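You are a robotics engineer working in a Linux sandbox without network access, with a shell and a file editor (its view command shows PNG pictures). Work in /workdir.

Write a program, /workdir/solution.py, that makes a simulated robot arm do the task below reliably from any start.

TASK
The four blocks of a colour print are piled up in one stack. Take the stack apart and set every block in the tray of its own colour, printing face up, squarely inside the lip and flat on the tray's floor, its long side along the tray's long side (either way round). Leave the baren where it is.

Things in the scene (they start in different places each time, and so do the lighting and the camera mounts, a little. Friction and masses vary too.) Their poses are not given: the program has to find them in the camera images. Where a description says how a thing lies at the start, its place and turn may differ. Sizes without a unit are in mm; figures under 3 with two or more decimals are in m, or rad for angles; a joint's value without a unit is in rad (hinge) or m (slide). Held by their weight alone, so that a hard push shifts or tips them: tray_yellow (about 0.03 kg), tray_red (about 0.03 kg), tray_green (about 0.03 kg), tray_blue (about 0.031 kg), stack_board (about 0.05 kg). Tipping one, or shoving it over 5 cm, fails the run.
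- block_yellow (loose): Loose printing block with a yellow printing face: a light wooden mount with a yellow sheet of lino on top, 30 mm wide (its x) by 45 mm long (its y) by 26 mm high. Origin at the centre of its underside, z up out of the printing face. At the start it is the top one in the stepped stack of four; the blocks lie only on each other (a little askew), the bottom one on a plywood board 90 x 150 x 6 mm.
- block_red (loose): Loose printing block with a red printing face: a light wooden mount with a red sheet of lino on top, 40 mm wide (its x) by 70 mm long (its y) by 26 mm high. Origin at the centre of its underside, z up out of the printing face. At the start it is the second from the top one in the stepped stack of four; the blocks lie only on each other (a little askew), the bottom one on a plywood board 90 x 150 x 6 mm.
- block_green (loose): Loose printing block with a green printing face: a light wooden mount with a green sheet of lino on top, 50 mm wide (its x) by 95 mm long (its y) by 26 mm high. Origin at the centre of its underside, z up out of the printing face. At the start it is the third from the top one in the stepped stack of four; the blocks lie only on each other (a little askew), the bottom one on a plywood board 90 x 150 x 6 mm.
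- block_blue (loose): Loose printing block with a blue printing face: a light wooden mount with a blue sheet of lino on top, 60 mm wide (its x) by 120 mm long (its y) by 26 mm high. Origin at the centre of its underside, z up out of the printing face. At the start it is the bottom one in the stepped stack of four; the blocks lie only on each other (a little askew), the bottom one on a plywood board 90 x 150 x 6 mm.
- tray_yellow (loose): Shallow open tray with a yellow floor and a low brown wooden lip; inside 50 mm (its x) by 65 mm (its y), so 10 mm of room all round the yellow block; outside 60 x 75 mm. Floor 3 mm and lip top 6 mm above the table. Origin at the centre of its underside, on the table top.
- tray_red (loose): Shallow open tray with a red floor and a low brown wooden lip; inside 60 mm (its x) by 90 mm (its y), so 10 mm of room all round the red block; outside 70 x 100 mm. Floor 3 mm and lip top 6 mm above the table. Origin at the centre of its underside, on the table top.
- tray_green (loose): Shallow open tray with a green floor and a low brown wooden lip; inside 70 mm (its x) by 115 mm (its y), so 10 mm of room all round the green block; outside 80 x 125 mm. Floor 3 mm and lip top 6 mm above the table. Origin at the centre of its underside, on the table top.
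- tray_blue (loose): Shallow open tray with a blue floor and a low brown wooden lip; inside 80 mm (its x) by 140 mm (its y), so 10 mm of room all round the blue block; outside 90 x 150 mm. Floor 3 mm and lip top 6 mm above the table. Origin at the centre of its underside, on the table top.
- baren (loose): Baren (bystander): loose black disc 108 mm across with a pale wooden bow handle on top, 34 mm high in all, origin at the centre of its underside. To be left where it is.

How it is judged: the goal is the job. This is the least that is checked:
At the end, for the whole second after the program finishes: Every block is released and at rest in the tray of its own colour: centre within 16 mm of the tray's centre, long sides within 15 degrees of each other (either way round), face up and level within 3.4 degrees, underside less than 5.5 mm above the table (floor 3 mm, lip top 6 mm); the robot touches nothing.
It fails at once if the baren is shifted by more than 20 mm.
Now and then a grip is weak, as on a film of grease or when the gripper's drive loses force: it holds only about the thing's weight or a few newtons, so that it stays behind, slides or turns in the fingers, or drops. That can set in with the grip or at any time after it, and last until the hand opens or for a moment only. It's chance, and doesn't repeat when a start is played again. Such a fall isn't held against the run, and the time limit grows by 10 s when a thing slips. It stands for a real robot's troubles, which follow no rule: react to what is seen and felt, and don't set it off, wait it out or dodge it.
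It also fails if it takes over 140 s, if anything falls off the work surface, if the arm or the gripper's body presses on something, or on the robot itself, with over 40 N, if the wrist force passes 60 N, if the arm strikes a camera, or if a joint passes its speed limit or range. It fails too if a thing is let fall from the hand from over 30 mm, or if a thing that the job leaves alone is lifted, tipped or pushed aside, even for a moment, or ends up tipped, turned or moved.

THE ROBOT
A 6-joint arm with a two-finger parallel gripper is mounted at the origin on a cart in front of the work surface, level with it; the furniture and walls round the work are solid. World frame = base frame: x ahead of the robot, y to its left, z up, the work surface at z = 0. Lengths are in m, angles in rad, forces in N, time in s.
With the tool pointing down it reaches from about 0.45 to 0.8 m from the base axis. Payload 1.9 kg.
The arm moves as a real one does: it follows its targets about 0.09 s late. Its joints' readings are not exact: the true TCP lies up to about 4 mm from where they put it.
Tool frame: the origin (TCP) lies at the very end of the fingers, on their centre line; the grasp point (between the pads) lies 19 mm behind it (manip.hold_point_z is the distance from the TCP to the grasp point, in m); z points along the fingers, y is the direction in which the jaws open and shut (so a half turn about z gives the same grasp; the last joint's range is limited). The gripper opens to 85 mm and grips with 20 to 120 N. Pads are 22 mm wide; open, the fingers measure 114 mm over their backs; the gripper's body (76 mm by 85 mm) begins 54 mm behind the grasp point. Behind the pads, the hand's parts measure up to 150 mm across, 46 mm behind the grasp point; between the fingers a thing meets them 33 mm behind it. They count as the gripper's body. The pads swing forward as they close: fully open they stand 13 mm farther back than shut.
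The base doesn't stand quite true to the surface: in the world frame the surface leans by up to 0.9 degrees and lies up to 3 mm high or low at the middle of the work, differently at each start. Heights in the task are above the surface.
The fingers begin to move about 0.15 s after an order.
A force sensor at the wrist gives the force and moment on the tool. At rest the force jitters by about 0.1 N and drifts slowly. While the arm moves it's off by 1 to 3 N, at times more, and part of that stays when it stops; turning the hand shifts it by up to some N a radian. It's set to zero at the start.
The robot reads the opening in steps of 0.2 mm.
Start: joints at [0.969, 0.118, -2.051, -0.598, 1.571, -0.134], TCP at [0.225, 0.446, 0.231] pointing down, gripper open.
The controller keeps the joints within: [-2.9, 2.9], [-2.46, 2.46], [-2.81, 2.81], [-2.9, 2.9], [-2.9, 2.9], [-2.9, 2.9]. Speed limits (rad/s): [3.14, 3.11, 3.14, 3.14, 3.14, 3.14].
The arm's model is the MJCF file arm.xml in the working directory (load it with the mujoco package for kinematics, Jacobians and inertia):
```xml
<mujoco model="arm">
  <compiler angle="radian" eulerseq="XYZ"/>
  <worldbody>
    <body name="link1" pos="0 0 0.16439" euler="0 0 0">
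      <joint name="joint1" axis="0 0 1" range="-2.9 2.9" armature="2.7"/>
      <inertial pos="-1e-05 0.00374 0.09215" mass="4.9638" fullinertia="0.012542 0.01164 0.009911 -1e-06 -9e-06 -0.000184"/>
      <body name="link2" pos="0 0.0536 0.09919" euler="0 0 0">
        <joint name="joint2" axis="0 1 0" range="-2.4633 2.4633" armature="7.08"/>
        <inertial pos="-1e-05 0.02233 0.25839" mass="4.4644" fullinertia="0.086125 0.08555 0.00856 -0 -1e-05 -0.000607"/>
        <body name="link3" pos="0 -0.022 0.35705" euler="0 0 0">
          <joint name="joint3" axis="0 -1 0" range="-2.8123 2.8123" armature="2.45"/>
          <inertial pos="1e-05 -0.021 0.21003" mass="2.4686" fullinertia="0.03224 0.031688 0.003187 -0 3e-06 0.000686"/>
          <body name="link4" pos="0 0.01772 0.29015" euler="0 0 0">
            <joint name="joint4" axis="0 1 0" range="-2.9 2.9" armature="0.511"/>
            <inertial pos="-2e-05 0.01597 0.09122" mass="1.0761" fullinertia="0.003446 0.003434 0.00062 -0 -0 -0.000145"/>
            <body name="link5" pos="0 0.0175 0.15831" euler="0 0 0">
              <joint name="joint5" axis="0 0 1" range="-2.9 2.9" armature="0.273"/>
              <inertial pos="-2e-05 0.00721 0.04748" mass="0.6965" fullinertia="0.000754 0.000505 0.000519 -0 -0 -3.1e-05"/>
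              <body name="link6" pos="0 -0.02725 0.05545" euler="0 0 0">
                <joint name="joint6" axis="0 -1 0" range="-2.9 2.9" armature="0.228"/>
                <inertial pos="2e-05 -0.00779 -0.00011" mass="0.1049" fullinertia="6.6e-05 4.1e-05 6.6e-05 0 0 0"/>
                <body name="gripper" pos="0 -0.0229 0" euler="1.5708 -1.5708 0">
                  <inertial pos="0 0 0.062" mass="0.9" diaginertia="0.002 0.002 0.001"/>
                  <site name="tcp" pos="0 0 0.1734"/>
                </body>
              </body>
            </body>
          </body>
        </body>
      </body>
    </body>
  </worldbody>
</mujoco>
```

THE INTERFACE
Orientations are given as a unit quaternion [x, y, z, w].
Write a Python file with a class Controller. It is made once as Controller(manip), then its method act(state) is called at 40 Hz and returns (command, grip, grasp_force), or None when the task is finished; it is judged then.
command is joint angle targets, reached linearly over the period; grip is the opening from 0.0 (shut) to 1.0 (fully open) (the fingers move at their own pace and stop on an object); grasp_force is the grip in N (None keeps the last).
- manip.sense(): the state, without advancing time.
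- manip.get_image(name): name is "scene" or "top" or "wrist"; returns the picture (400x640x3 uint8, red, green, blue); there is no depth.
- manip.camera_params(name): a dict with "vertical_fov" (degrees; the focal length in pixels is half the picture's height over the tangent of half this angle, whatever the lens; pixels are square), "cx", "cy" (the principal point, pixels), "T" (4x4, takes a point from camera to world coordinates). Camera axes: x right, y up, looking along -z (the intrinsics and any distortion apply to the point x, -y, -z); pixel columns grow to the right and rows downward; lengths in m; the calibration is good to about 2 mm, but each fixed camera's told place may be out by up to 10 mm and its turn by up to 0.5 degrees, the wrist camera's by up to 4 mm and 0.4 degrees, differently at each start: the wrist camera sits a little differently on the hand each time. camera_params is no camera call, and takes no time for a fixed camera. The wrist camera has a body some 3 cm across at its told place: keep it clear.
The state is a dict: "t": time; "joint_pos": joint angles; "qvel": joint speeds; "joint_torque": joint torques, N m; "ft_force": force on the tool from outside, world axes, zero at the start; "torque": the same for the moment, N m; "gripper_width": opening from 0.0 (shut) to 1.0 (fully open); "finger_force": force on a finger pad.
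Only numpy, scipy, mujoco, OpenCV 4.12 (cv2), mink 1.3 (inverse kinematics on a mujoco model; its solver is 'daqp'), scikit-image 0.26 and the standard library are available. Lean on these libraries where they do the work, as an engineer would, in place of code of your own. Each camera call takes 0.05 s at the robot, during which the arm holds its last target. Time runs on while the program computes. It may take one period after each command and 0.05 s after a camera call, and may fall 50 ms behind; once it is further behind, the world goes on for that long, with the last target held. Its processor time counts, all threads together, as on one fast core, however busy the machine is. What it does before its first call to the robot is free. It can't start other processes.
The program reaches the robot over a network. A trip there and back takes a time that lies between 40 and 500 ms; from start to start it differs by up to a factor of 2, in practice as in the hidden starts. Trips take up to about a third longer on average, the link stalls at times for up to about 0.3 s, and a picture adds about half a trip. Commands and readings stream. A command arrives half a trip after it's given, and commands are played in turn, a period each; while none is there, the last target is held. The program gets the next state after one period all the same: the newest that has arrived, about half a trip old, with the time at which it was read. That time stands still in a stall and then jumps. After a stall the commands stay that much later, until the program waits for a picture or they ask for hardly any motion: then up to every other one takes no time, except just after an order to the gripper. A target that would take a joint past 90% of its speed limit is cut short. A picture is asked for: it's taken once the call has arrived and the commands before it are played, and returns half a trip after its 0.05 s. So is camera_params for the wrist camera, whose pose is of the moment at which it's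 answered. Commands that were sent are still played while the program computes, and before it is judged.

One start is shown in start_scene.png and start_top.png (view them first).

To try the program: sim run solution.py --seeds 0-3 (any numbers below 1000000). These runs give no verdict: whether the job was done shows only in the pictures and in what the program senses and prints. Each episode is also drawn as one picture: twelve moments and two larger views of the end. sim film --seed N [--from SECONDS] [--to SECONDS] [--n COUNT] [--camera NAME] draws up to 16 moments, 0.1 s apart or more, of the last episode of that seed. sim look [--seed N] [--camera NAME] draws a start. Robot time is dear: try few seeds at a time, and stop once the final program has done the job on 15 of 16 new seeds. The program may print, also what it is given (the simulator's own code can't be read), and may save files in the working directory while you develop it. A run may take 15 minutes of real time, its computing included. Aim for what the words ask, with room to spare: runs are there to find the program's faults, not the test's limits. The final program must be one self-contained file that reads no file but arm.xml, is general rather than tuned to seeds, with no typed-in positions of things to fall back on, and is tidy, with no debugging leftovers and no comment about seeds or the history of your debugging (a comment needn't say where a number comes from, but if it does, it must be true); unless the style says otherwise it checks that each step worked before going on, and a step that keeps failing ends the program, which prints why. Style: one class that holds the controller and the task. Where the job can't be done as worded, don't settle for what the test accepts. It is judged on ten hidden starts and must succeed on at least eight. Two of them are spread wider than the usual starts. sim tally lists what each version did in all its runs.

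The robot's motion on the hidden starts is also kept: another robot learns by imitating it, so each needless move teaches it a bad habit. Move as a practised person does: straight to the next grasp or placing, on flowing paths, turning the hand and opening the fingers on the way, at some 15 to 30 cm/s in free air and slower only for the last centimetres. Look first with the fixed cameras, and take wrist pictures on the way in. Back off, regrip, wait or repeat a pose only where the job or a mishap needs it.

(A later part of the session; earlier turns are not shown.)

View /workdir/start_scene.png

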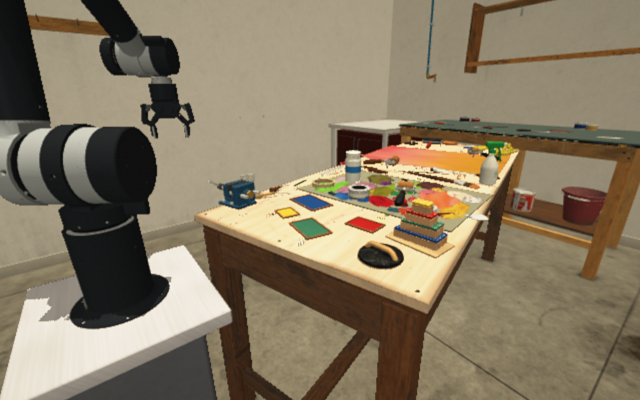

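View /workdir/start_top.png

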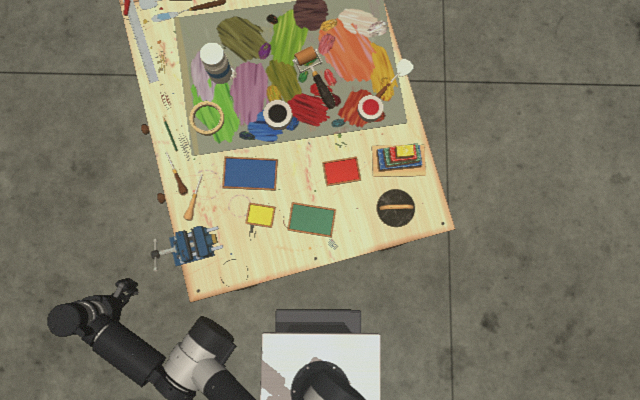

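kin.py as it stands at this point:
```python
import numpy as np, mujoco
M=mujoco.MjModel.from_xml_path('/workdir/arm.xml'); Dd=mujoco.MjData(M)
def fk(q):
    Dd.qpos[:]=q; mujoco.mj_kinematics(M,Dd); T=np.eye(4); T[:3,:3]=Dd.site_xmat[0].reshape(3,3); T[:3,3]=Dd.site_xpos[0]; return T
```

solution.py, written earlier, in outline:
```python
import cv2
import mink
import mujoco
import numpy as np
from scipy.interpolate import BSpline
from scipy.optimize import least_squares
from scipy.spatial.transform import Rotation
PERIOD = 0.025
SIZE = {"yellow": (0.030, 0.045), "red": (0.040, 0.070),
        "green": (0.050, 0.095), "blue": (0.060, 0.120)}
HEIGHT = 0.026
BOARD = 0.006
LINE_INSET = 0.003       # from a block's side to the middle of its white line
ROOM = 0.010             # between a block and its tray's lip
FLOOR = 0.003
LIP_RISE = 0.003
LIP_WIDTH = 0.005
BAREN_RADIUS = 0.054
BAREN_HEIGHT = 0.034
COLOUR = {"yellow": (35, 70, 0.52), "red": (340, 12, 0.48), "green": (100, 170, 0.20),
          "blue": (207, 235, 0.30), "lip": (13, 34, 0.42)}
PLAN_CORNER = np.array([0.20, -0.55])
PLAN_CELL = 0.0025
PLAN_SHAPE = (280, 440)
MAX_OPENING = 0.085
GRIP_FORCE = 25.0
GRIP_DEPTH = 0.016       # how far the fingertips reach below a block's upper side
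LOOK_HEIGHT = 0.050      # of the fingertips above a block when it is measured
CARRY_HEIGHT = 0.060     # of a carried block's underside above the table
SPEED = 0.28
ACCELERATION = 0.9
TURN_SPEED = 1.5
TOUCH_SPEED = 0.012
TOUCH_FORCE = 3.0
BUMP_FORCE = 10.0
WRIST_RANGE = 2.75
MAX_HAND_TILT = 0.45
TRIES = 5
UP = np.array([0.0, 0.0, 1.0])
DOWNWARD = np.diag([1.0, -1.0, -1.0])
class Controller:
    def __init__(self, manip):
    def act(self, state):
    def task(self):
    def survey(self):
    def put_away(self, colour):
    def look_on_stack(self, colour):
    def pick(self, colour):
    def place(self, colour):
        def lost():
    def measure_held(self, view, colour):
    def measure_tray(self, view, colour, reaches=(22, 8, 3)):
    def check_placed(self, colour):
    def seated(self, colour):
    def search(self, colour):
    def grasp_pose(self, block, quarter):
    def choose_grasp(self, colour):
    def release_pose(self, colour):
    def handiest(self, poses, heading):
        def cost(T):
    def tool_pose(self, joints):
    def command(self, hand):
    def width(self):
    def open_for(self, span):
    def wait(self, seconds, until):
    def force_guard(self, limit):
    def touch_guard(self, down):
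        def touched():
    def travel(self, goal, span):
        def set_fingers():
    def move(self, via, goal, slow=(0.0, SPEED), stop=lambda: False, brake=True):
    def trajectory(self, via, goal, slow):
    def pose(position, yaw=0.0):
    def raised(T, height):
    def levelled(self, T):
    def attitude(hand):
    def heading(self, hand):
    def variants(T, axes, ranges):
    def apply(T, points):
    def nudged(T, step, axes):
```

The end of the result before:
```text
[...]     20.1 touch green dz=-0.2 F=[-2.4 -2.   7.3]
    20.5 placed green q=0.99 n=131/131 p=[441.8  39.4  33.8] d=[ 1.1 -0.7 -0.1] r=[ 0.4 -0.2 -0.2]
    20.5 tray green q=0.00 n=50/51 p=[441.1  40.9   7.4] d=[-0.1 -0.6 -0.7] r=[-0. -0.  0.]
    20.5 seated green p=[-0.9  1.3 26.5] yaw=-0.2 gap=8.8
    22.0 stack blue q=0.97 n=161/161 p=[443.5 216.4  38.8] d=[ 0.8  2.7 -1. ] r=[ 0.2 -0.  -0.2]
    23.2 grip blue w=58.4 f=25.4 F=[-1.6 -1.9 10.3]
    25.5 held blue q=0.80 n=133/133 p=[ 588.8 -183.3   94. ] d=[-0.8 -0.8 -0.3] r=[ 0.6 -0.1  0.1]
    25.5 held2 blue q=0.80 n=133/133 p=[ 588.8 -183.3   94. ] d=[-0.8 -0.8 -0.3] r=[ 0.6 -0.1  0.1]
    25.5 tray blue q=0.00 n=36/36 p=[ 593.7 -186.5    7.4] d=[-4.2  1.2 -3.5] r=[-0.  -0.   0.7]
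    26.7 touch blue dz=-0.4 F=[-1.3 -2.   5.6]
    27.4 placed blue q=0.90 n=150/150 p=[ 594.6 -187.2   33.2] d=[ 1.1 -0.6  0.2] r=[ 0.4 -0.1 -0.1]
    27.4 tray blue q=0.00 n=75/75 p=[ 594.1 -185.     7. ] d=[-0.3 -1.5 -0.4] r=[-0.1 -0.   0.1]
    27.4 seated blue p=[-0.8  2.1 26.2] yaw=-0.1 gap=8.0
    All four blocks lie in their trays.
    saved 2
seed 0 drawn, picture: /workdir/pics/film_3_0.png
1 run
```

View /workdir/pics/film_3_0.png

```bash
cd /workdir; cat > show.py <<'E'
import pickle,sys,glob,cv2,numpy as np
from solution import *
from kin import fk
c=Controller.__new__(Controller)
N,L,lens=pickle.load(open(glob.glob(f'd/r{sys.argv[1]}_*')[0],'rb'))
sel=sys.argv[2].split(',') if len(sys.argv)>2 else None
ims={}
for what,col,t,im,T,tool,P,E,dbg in N:
    if sel and col not in sel: continue
    v=c.make_view(im,lens,T)
    if t not in ims: ims[t]=im[...,::-1].copy(); cv2.putText(ims[t],f'{t:.1f} {what} {col}',(5,20),0,.6,(255,0,255),2)
    if P is None: continue
    size=np.array(SIZE[col])+(.02 if what=='tray' else 0)
    p=np.array([[-1,-1,0],[1,-1,0],[1,1,0],[-1,1,0]])*np.r_[size,0]/2
    cv2.polylines(ims[t],[np.int32(c.project(v,c.apply(P,p)))],True,(255,255,0) if what=='tray' else (255,0,255),1)
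I=list(ims.values())[-15:]
while len(I)%3: I.append(I[0]*0)
cv2.imwrite('m.png',np.vstack([np.hstack(I[i:i+3]) for i in range(0,len(I),3)]))
E
cat > lg.py <<'E'
import pickle,sys,glob,numpy as np
from kin import fk
np.set_printoptions(precision=1,suppress=True,linewidth=200)
N,L,lens=pickle.load(open(glob.glob(f'd/r{sys.argv[1]}_*')[0],'rb'))
for st,h,o in L[::int(sys.argv[4]) if len(sys.argv)>4 else 1]:
    if float(sys.argv[2])<=st['t']<=float(sys.argv[3]): print(f"{st['t']:.3f}",h[:3,3]*1e3,(fk(st['joint_pos'])-h)[:3,3]*1e3,st['ft_force'],f"o={o*1e3:.0f} w={st['gripper_width']*85:.1f} f={st['finger_force']:.1f}")
E
python show.py 2; python lg.py 2 6.3 8.4; python lg.py 2 22.3 23.8
```

View /workdir/m.png

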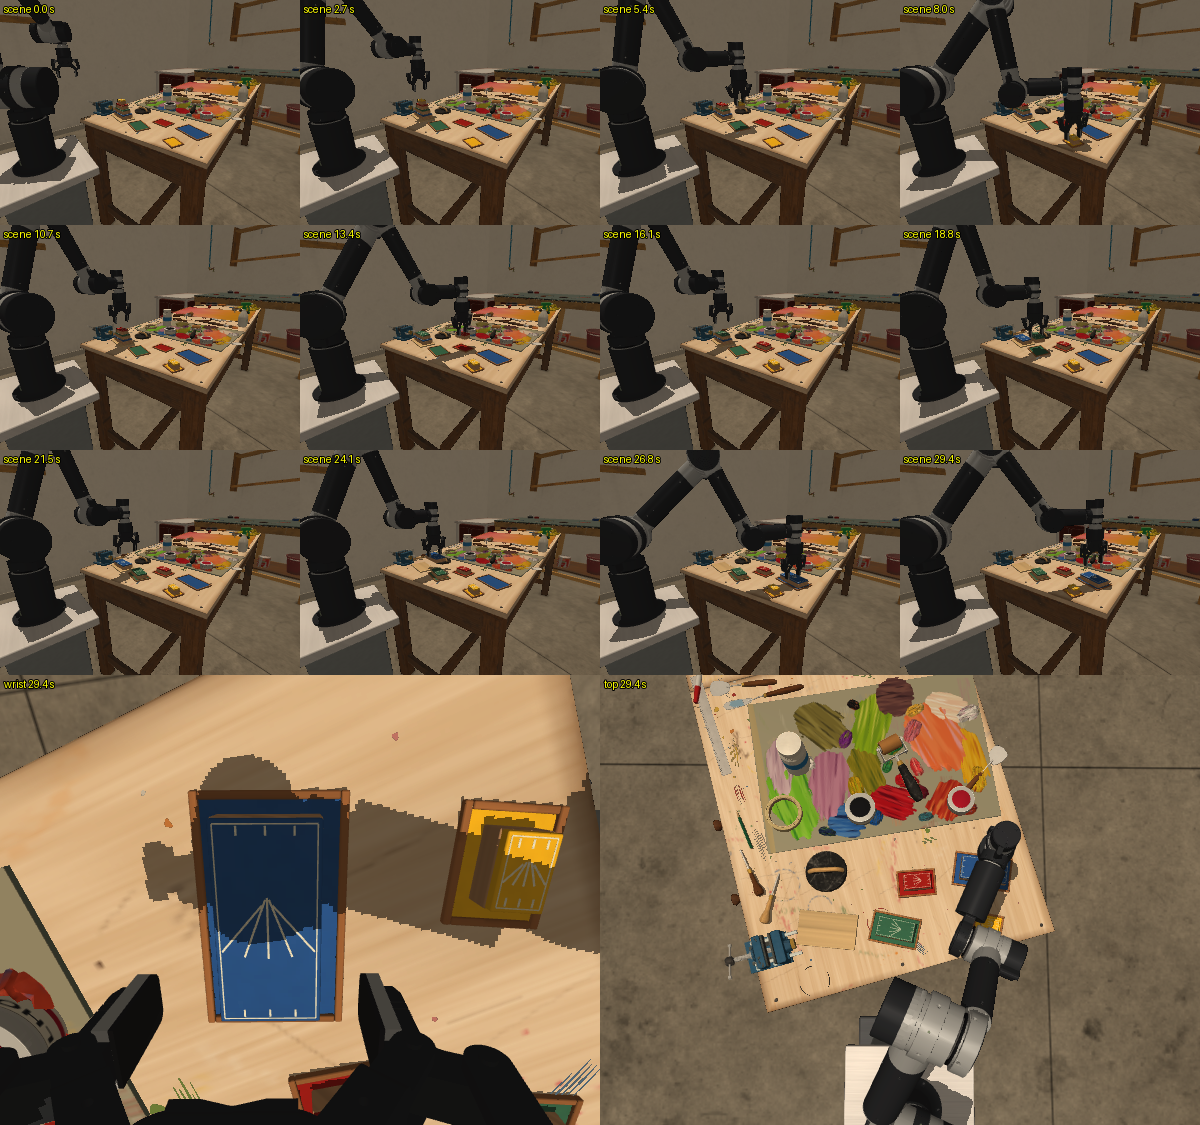

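```text
6.508 [ 448.8 -195.7   77.7] [-0.1  1.3  0.4] [-0.5 -2.  -0.3] o=0 w=29.0 f=25.9
6.533 [ 448.9 -195.8   77.5] [-0.2  1.3  0.6] [-0.4 -2.1 -0.3] o=0 w=29.0 f=25.9
6.558 [ 449.1 -195.9   76.8] [-0.3  1.4  1.3] [-0.5 -2.1 -0.5] o=0 w=29.0 f=25.9
6.583 [ 449.3 -196.1   75.7] [-0.6  1.5  2.4] [-0.4 -1.9 -0.3] o=0 w=29.0 f=25.9
6.608 [ 449.7 -196.4   74.1] [-0.9  1.7  3.9] [-0.4 -1.8 -0.4] o=0 w=29.0 f=25.9
6.633 [ 450.2 -196.7   72. ] [-1.4  1.9  6.1] [-0.4 -1.8 -0.2] o=0 w=29.0 f=25.9
6.658 [ 450.8 -197.1   69.2] [-2.   2.2  8.6] [-0.1 -1.6 -0.2] o=0 w=29.0 f=25.9
6.683 [ 451.4 -197.6   65.9] [-2.5  2.6 11.7] [-0.2 -1.6 -0.2] o=0 w=29.0 f=25.9
6.708 [ 452.  -198.    62.1] [-3.   2.8 15.2] [-0.1 -1.5  0. ] o=0 w=29.0 f=25.9
6.733 [ 452.6 -198.4   57.7] [-3.2  2.9 19. ] [-0.5 -2.   0.1] o=0 w=29.0 f=25.9
6.758 [ 453.1 -198.8   52.8] [-3.2  2.9 22.9] [-0.9 -1.8  0.5] o=0 w=29.0 f=25.9
6.783 [ 453.5 -199.1   47.7] [-2.9  2.7 26.5] [-0.9 -2.3  0.5] o=0 w=29.0 f=25.9
6.808 [ 453.8 -199.3   42.7] [-2.6  2.4 29.4] [-0.3 -2.3  0.4] o=0 w=29.0 f=25.9
6.833 [ 454.  -199.5   38.1] [-2.   2.  31.3] [ 0.1 -2.4  0.6] o=0 w=29.0 f=25.9
6.858 [ 454.1 -199.5   34. ] [-1.4  1.6 32.1] [ 0.1 -2.1  1.3] o=0 w=29.0 f=25.9
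6.883 [ 454.2 -199.6   30.4] [-0.8  1.2 31.8] [ 0.7 -2.1  1.6] o=0 w=29.0 f=25.9
6.908 [ 454.2 -199.6   27.4] [-0.2  0.8 30.3] [-0.7 -1.6  0.9] o=0 w=29.0 f=25.9
6.933 [ 454.2 -199.6   25. ] [ 0.2  0.6 27.9] [-0.  -2.   0.6] o=0 w=29.0 f=25.9
6.958 [ 454.2 -199.6   23.1] [ 0.4  0.4 24.5] [-0.4 -2.4 -0. ] o=0 w=29.0 f=25.9
6.983 [ 454.2 -199.6   21.8] [ 0.4  0.3 20.6] [ 0.1 -2.  -0.6] o=0 w=29.0 f=25.9
7.008 [ 454.2 -199.6   20.9] [ 0.1  0.3 16.4] [-0.2 -2.4 -0.8] o=0 w=29.0 f=25.9
7.033 [ 454.3 -199.6   20.3] [-0.3  0.4 12.2] [ 0.4 -2.7 -1.2] o=0 w=29.0 f=25.9
7.058 [ 454.3 -199.6   20. ] [-0.7  0.6  8.4] [-0.7 -1.9 -1.1] o=0 w=29.0 f=25.9
7.083 [ 454.3 -199.6   19.7] [-1.1  0.7  5.3] [-0.2 -1.8 -1.4] o=0 w=29.0 f=25.9
7.108 [ 454.3 -199.6   19.4] [-1.3  0.9  2.8] [-0.6 -1.5 -1.3] o=0 w=29.0 f=25.9
7.133 [ 454.3 -199.6   19.1] [-1.5  1.   1.1] [-0.6 -1.6 -1. ] o=0 w=29.0 f=25.9
7.158 [ 454.3 -199.6   18.8] [-1.5  1.   0.1] [-0.1 -1.5 -0.8] o=0 w=29.0 f=25.9
7.183 [ 454.3 -199.6   18.5] [-1.5  0.9 -0.2] [-0.3 -1.6 -1.2] o=0 w=29.0 f=25.9
7.208 [ 454.3 -199.6   18.2] [-1.3  0.7 -0.1] [-0.3 -1.6 -1.2] o=0 w=29.0 f=25.9
7.233 [ 454.3 -199.6   17.9] [-1.   0.4  0.3] [-0.  -1.4 -1.1] o=0 w=29.0 f=25.9
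7.258 [ 454.3 -199.6   17.6] [-0.6  0.1  1. ] [-0.2 -1.7 -0.9] o=0 w=29.0 f=25.9
7.283 [ 454.3 -199.6   17.3] [-0.3 -0.1  1.6] [ 0.1 -2.  -0.5] o=0 w=29.0 f=25.9
7.308 [ 454.3 -199.6   17. ] [ 0.  -0.3  2.2] [ 0.  -2.2 -0.4] o=0 w=29.0 f=25.9
7.333 [ 454.3 -199.6   16.7] [ 0.3 -0.5  2.7] [-0.2 -2.3 -0.5] o=0 w=29.0 f=25.9
7.358 [ 454.3 -199.6   16.4] [ 0.4 -0.6  3. ] [-0.1 -2.2 -0.3] o=0 w=29.0 f=25.9
7.383 [ 454.3 -199.6   16.1] [ 0.5 -0.6  3.2] [-0.1 -2.2 -0.3] o=0 w=29.0 f=25.9
7.408 [ 454.3 -199.6   15.8] [ 0.5 -0.7  3.2] [-0.3 -2.1 -0.3] o=0 w=29.0 f=25.9
7.433 [ 454.3 -199.6   15.5] [ 0.4 -0.6  3.2] [-0.1 -2.2 -0.6] o=0 w=29.0 f=25.9
7.458 [ 454.3 -199.6   15.2] [ 0.4 -0.6  3.1] [-0.1 -2.  -0.6] o=0 w=29.0 f=25.9
7.483 [ 454.3 -199.6   14.9] [ 0.3 -0.6  2.9] [ 0.1 -2.  -0.6] o=0 w=29.0 f=25.9
7.508 [ 454.3 -199.6   14.6] [ 0.2 -0.6  2.8] [-0.1 -1.6 -0.5] o=0 w=29.0 f=25.9
7.533 [ 454.3 -199.6   14.3] [ 0.1 -0.5  2.7] [ 0.2 -1.6 -0.3] o=0 w=29.0 f=25.9
7.558 [ 454.3 -199.6   16.8] [ 0.3 -0.7  0. ] [-2.8  0.1 12.4] o=50 w=29.0 f=27.2
7.583 [ 454.3 -199.6   16.8] [ 0.6 -0.8  0. ] [-1.8 -0.5 10.2] o=50 w=29.0 f=27.0
7.608 [ 454.3 -199.6   16.8] [ 0.9 -1.   0. ] [-2.6 -0.3 12.2] o=50 w=29.0 f=27.2
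7.633 [ 454.3 -199.6   16.8] [ 1.1 -1.2 -0. ] [-3.4  0.2 15.7] o=50 w=29.0 f=27.5
7.658 [ 454.3 -199.6   16.8] [ 1.3 -1.3 -0. ] [-3.1  0.1 16.3] o=50 w=29.0 f=27.6
7.683 [ 454.3 -199.6   16.8] [ 1.3 -1.3  0. ] [-2.5 -0.4 12.6] o=50 w=29.0 f=27.2
7.708 [ 454.3 -199.6   16.8] [ 1.3 -1.3  0.1] [-1.3 -1.   5.2] o=50 w=29.0 f=26.5
7.733 [ 454.3 -199.6   16.8] [ 1.3 -1.3  0.2] [ 0.2 -1.6  2. ] o=50 w=29.0 f=26.1
7.758 [ 454.3 -199.6   16.8] [ 1.3 -1.3  0.1] [ 0.7 -2.1  3.1] o=50 w=29.0 f=26.3
7.783 [ 454.3 -199.6   16.8] [ 1.2 -1.2  0. ] [-0.1 -1.2 -0.5] o=50 w=30.3 f=0.0
7.808 [ 454.3 -199.6   16.8] [ 1.  -1.1 -0.2] [ 0.2 -1.8  0. ] o=50 w=33.7 f=0.0
7.967 [ 454.3 -199.6   16.9] [ 0.4 -0.8 -0.7] [-0.1 -2.  -0.1] o=50 w=49.9 f=0.0
7.992 [ 454.3 -199.6   17.3] [ 0.4 -0.8 -0.9] [-0.3 -2.1 -0.1] o=50 w=50.1 f=0.0
8.017 [ 454.3 -199.6   17.9] [ 0.5 -0.8 -1.5] [-0.1 -2.1  0.1] o=50 w=50.1 f=0.0
8.042 [ 454.3 -199.6   19.1] [ 0.5 -0.8 -2.5] [-0.1 -1.7 -0. ] o=50 w=50.1 f=0.0
8.067 [ 454.3 -199.6   20.7] [ 0.5 -0.8 -4. ] [-0.1 -1.8  0. ] o=50 w=50.1 f=0.0
8.092 [ 454.3 -199.6   22.9] [ 0.5 -0.9 -6.1] [-0.  -1.6  0.1] o=50 w=50.1 f=0.0
8.117 [ 454.3 -199.5   25.8] [ 0.5 -1.  -8.8] [-0.1 -1.8 -0.1] o=50 w=50.1 f=0.0
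8.142 [ 454.2 -199.3   29.1] [  0.5  -1.2 -11.9] [-0.3 -1.8 -0.2] o=50 w=50.1 f=0.0
8.167 [ 454.2 -198.9   33. ] [  0.5  -1.5 -15.3] [-0.4 -1.9 -0.5] o=50 w=50.1 f=0.0
8.192 [ 454.2 -198.2   37.2] [  0.5  -2.2 -18.8] [-0.2 -1.8 -0.7] o=50 w=50.1 f=0.0
8.217 [ 454.2 -197.1   41.5] [  0.4  -3.3 -22. ] [-0.6 -1.7 -0.7] o=50 w=50.1 f=0.0
8.242 [ 454.1 -195.5   45.8] [  0.3  -4.8 -24.6] [-0.2 -2.1 -0.8] o=50 w=50.1 f=0.0
8.267 [ 454.1 -193.4   49.8] [  0.2  -6.8 -26.5] [-0.1 -1.9 -1.3] o=50 w=50.1 f=0.0
8.292 [ 454.  -190.7   53.7] [  0.1  -9.4 -27.6] [ 0.2 -2.2 -1.2] o=68 w=50.1 f=0.0
8.317 [ 453.9 -187.3   57.5] [  0.  -12.6 -28. ] [-0.4 -2.8 -0.9] o=68 w=50.1 f=0.0
8.342 [ 453.7 -183.2   61.2] [  0.1 -16.3 -27.8] [-0.7 -3.1 -0.1] o=68 w=50.1 f=0.0
8.367 [ 453.6 -178.3   64.9] [  0.3 -20.5 -27.2] [-0.7 -3.6 -0.8] o=68 w=50.1 f=0.0
8.392 [ 453.4 -172.9   68.5] [  0.6 -24.9 -26.3] [-0.3 -2.9  0.3] o=68 w=50.1 f=0.0
22.317 [443.5 216.3  49.5] [ 0.9 -1.7 31.4] [ 0.3 -1.3  1.3] o=85 w=85.1 f=0.0
22.342 [443.5 216.4  45.4] [ 1.5 -1.3 32.4] [-0.2 -1.5  0.8] o=85 w=85.1 f=0.0
22.367 [443.5 216.4  41.9] [ 2.1 -0.9 32.3] [-0.2 -0.6  0.5] o=85 w=85.1 f=0.0
22.392 [443.5 216.4  38.9] [ 2.6 -0.5 31. ] [-0.2 -1.1  0.4] o=85 w=85.1 f=0.0
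22.417 [443.5 216.4  36.4] [ 2.9 -0.2 28.8] [-0.3 -1.4  0.1] o=85 w=85.1 f=0.0
22.442 [443.5 216.4  34.2] [ 3.  -0.  25.8] [-0.3 -1.4  0.1] o=85 w=85.1 f=0.0
22.467 [443.5 216.4  32.4] [ 2.8 -0.  22.4] [-0.6 -1.3 -0.5] o=85 w=85.1 f=0.0
22.492 [443.5 216.4  30.6] [ 2.3 -0.1 19. ] [-0.6 -1.9 -0.7] o=85 w=85.1 f=0.0
22.517 [443.5 216.4  28.9] [ 1.8 -0.3 16. ] [-0.1 -0.8 -0.6] o=85 w=85.1 f=0.0
22.542 [443.5 216.4  27.2] [ 1.4 -0.4 13.6] [-0.4 -1.6 -1.5] o=85 w=85.1 f=0.0
22.567 [443.5 216.4  25.6] [ 1.  -0.5 11.6] [-0.4 -1.9 -0.4] o=85 w=85.1 f=0.0
22.592 [443.5 216.4  24.4] [ 0.8 -0.6 10. ] [-0.9 -1.8 -0.5] o=85 w=85.1 f=0.0
22.617 [443.5 216.4  23.5] [ 0.7 -0.6  8.5] [-1.  -2.  -0.5] o=85 w=85.1 f=0.0
22.642 [443.5 216.4  23. ] [ 0.6 -0.6  7.1] [-0.8 -2.3 -0.5] o=85 w=85.1 f=0.0
22.667 [443.5 216.4  22.8] [ 0.7 -0.6  5.7] [ 0.  -2.1 -0.4] o=85 w=85.1 f=0.0
22.692 [443.5 216.4  22.8] [ 0.9 -0.6  4.4] [-0.1 -2.  -0. ] o=85 w=85.1 f=0.0
22.717 [443.5 216.4  22.8] [ 1.  -0.5  3.2] [ 0.2 -2.  -0.5] o=85 w=85.1 f=0.0
22.742 [443.5 216.4  22.8] [ 1.1 -0.5  2.1] [-0.1 -1.8  0.1] o=0 w=85.1 f=0.0
22.767 [443.5 216.4  22.8] [ 1.1 -0.5  1.2] [-0.2 -1.8  0.1] o=0 w=85.1 f=0.0
22.792 [443.5 216.4  22.8] [ 1.  -0.4  0.5] [ 0.2 -1.6 -0.5] o=0 w=85.1 f=0.0
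22.817 [443.5 216.4  22.8] [ 0.9 -0.3  0. ] [ 0.2 -1.2 -0.4] o=0 w=85.1 f=0.0
22.842 [443.5 216.4  22.8] [ 0.8 -0.3 -0.2] [ 0.1 -1.4 -0.2] o=0 w=85.1 f=0.0
22.867 [443.5 216.4  22.8] [ 0.7 -0.2 -0.1] [ 0.1 -1.3 -0. ] o=0 w=85.1 f=0.0
22.892 [443.5 216.4  22.8] [ 0.7 -0.1 -0.1] [ 0.1 -1.2  0.2] o=0 w=85.1 f=0.0
22.917 [443.5 216.4  22.8] [ 0.6 -0.  -0.1] [-0.1 -1.5  0.4] o=0 w=85.1 f=0.0
22.942 [443.5 216.4  22.8] [ 0.5  0.  -0.1] [-0.1 -1.5  0.1] o=0 w=85.1 f=0.0
22.967 [443.5 216.4  22.8] [ 0.4  0.  -0.1] [-0.1 -1.9 -0.1] o=0 w=83.6 f=0.0
22.992 [443.5 216.4  22.8] [ 0.3  0.  -0.1] [-0.1 -1.8  0.2] o=0 w=80.6 f=0.0
23.017 [443.5 216.4  22.8] [ 0.3  0.  -0.2] [-0.2 -1.9  0.3] o=0 w=77.2 f=0.0
23.042 [443.5 216.4  22.8] [ 0.2  0.  -0.2] [-0.1 -2.1  0.2] o=0 w=74.1 f=0.0
23.067 [443.5 216.4  22.8] [ 0.1  0.  -0.2] [-0.2 -2.1  0.3] o=0 w=70.5 f=0.0
23.092 [443.5 216.4  22.8] [ 0.1  0.  -0.2] [-0.  -2.2  0.2] o=0 w=67.2 f=0.0
23.117 [443.5 216.4  22.8] [ 0.1  0.1 -0.2] [-0.  -2.1  0.2] o=0 w=63.7 f=0.0
23.142 [443.5 216.4  22.8] [ 0.1  0.  -0.2] [ 2.9 -2.3  2.5] o=0 w=59.9 f=2.2
23.167 [443.5 216.4  22.8] [0.3 0.2 0. ] [-1.6 -1.9 10.3] o=0 w=58.4 f=25.4
23.192 [443.5 216.4  22.9] [ 0.4  0.2 -0. ] [-1.4 -2.   4.4] o=0 w=58.4 f=26.0
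23.217 [443.5 216.4  23.2] [ 0.4  0.2 -0.3] [-1.4 -2.1  5.3] o=0 w=58.4 f=25.8
23.242 [443.5 216.4  23.9] [ 0.4  0.2 -1. ] [-1.5 -2.2  5.3] o=0 w=58.4 f=25.8
23.267 [443.5 216.4  25. ] [ 0.4  0.2 -2.1] [-1.4 -2.2  5.2] o=0 w=58.4 f=25.8
23.292 [443.6 216.4  26.7] [ 0.4  0.2 -3.8] [-1.4 -2.1  5.3] o=0 w=58.4 f=25.8
23.317 [443.6 216.4  28.9] [ 0.3  0.2 -6. ] [-1.5 -2.1  5.3] o=0 w=58.4 f=25.8
23.342 [443.6 216.4  31.7] [ 0.3  0.2 -8.8] [-1.3 -2.1  4.8] o=0 w=58.4 f=25.8
23.367 [443.6 216.3  35.1] [  0.3   0.3 -12.1] [-0.7 -1.6 -0.7] o=0 w=58.4 f=26.9
23.392 [443.7 216.1  39. ] [  0.3   0.5 -15.6] [-0.1 -1.7 -1.4] o=0 w=58.4 f=27.1
23.417 [443.8 215.7  43.4] [ -0.    0.8 -19.4] [ 0.  -1.5 -1.7] o=0 w=58.4 f=27.1
23.442 [444.  215.1  47.9] [ -0.6   1.3 -23.2] [-0.2 -1.5 -2.1] o=0 w=58.4 f=27.1
23.467 [444.4 214.2  52.4] [ -1.4   2.1 -26.3] [-0.3 -2.4 -2.5] o=0 w=58.4 f=27.1
23.492 [444.8 212.9  56.4] [ -2.2   3.3 -28.3] [-0.3 -1.2 -2.6] o=0 w=58.4 f=27.1
23.517 [445.4 211.2  60. ] [ -3.    4.9 -29.2] [-0.2 -1.2 -2.7] o=0 w=58.4 f=27.1
23.542 [446.2 209.1  63.1] [ -3.9   6.9 -28.9] [ 0.5 -1.5 -2.6] o=0 w=58.4 f=27.1
23.567 [447.1 206.6  65.9] [ -4.8   9.5 -27.7] [ 0.5 -2.1 -2.4] o=0 w=58.4 f=27.1
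23.592 [448.2 203.5  68.4] [ -5.8  12.6 -25.7] [ 1.3 -1.2 -1.4] o=0 w=58.4 f=27.1
23.617 [449.6 199.8  70.6] [ -6.9  16.1 -23.3] [-0.1 -1.1 -1.6] o=0 w=58.4 f=27.1
23.642 [451.2 195.5  72.6] [ -8.1  20.  -20.6] [-0.8 -0.7 -1.3] o=0 w=58.4 f=27.1
23.667 [453.  190.5  74.4] [ -9.3  24.  -17.9] [-2.  -0.5 -0.9] o=0 w=58.4 f=27.1
23.692 [455.  184.9  75.9] [-10.5  28.2 -15.3] [-2.1 -1.5  0. ] o=0 w=58.4 f=27.1
23.717 [457.2 178.8  77.1] [-11.8  32.3 -13. ] [-0.8 -0.8  0.2] o=0 w=58.4 f=27.1
23.742 [459.6 172.5  78.1] [-13.   36.1 -10.8] [-0.5 -0.1 -0.5] o=0 w=58.4 f=27.1
23.767 [461.9 166.   78.9] [-14.   39.5  -8.9] [-0.8  0.1  0. ] o=0 w=58.4 f=27.1
23.792 [464.3 159.4  79.4] [-14.9  42.2  -7.2] [ 0.3  0.  -0.2] o=0 w=58.4 f=27.1
```

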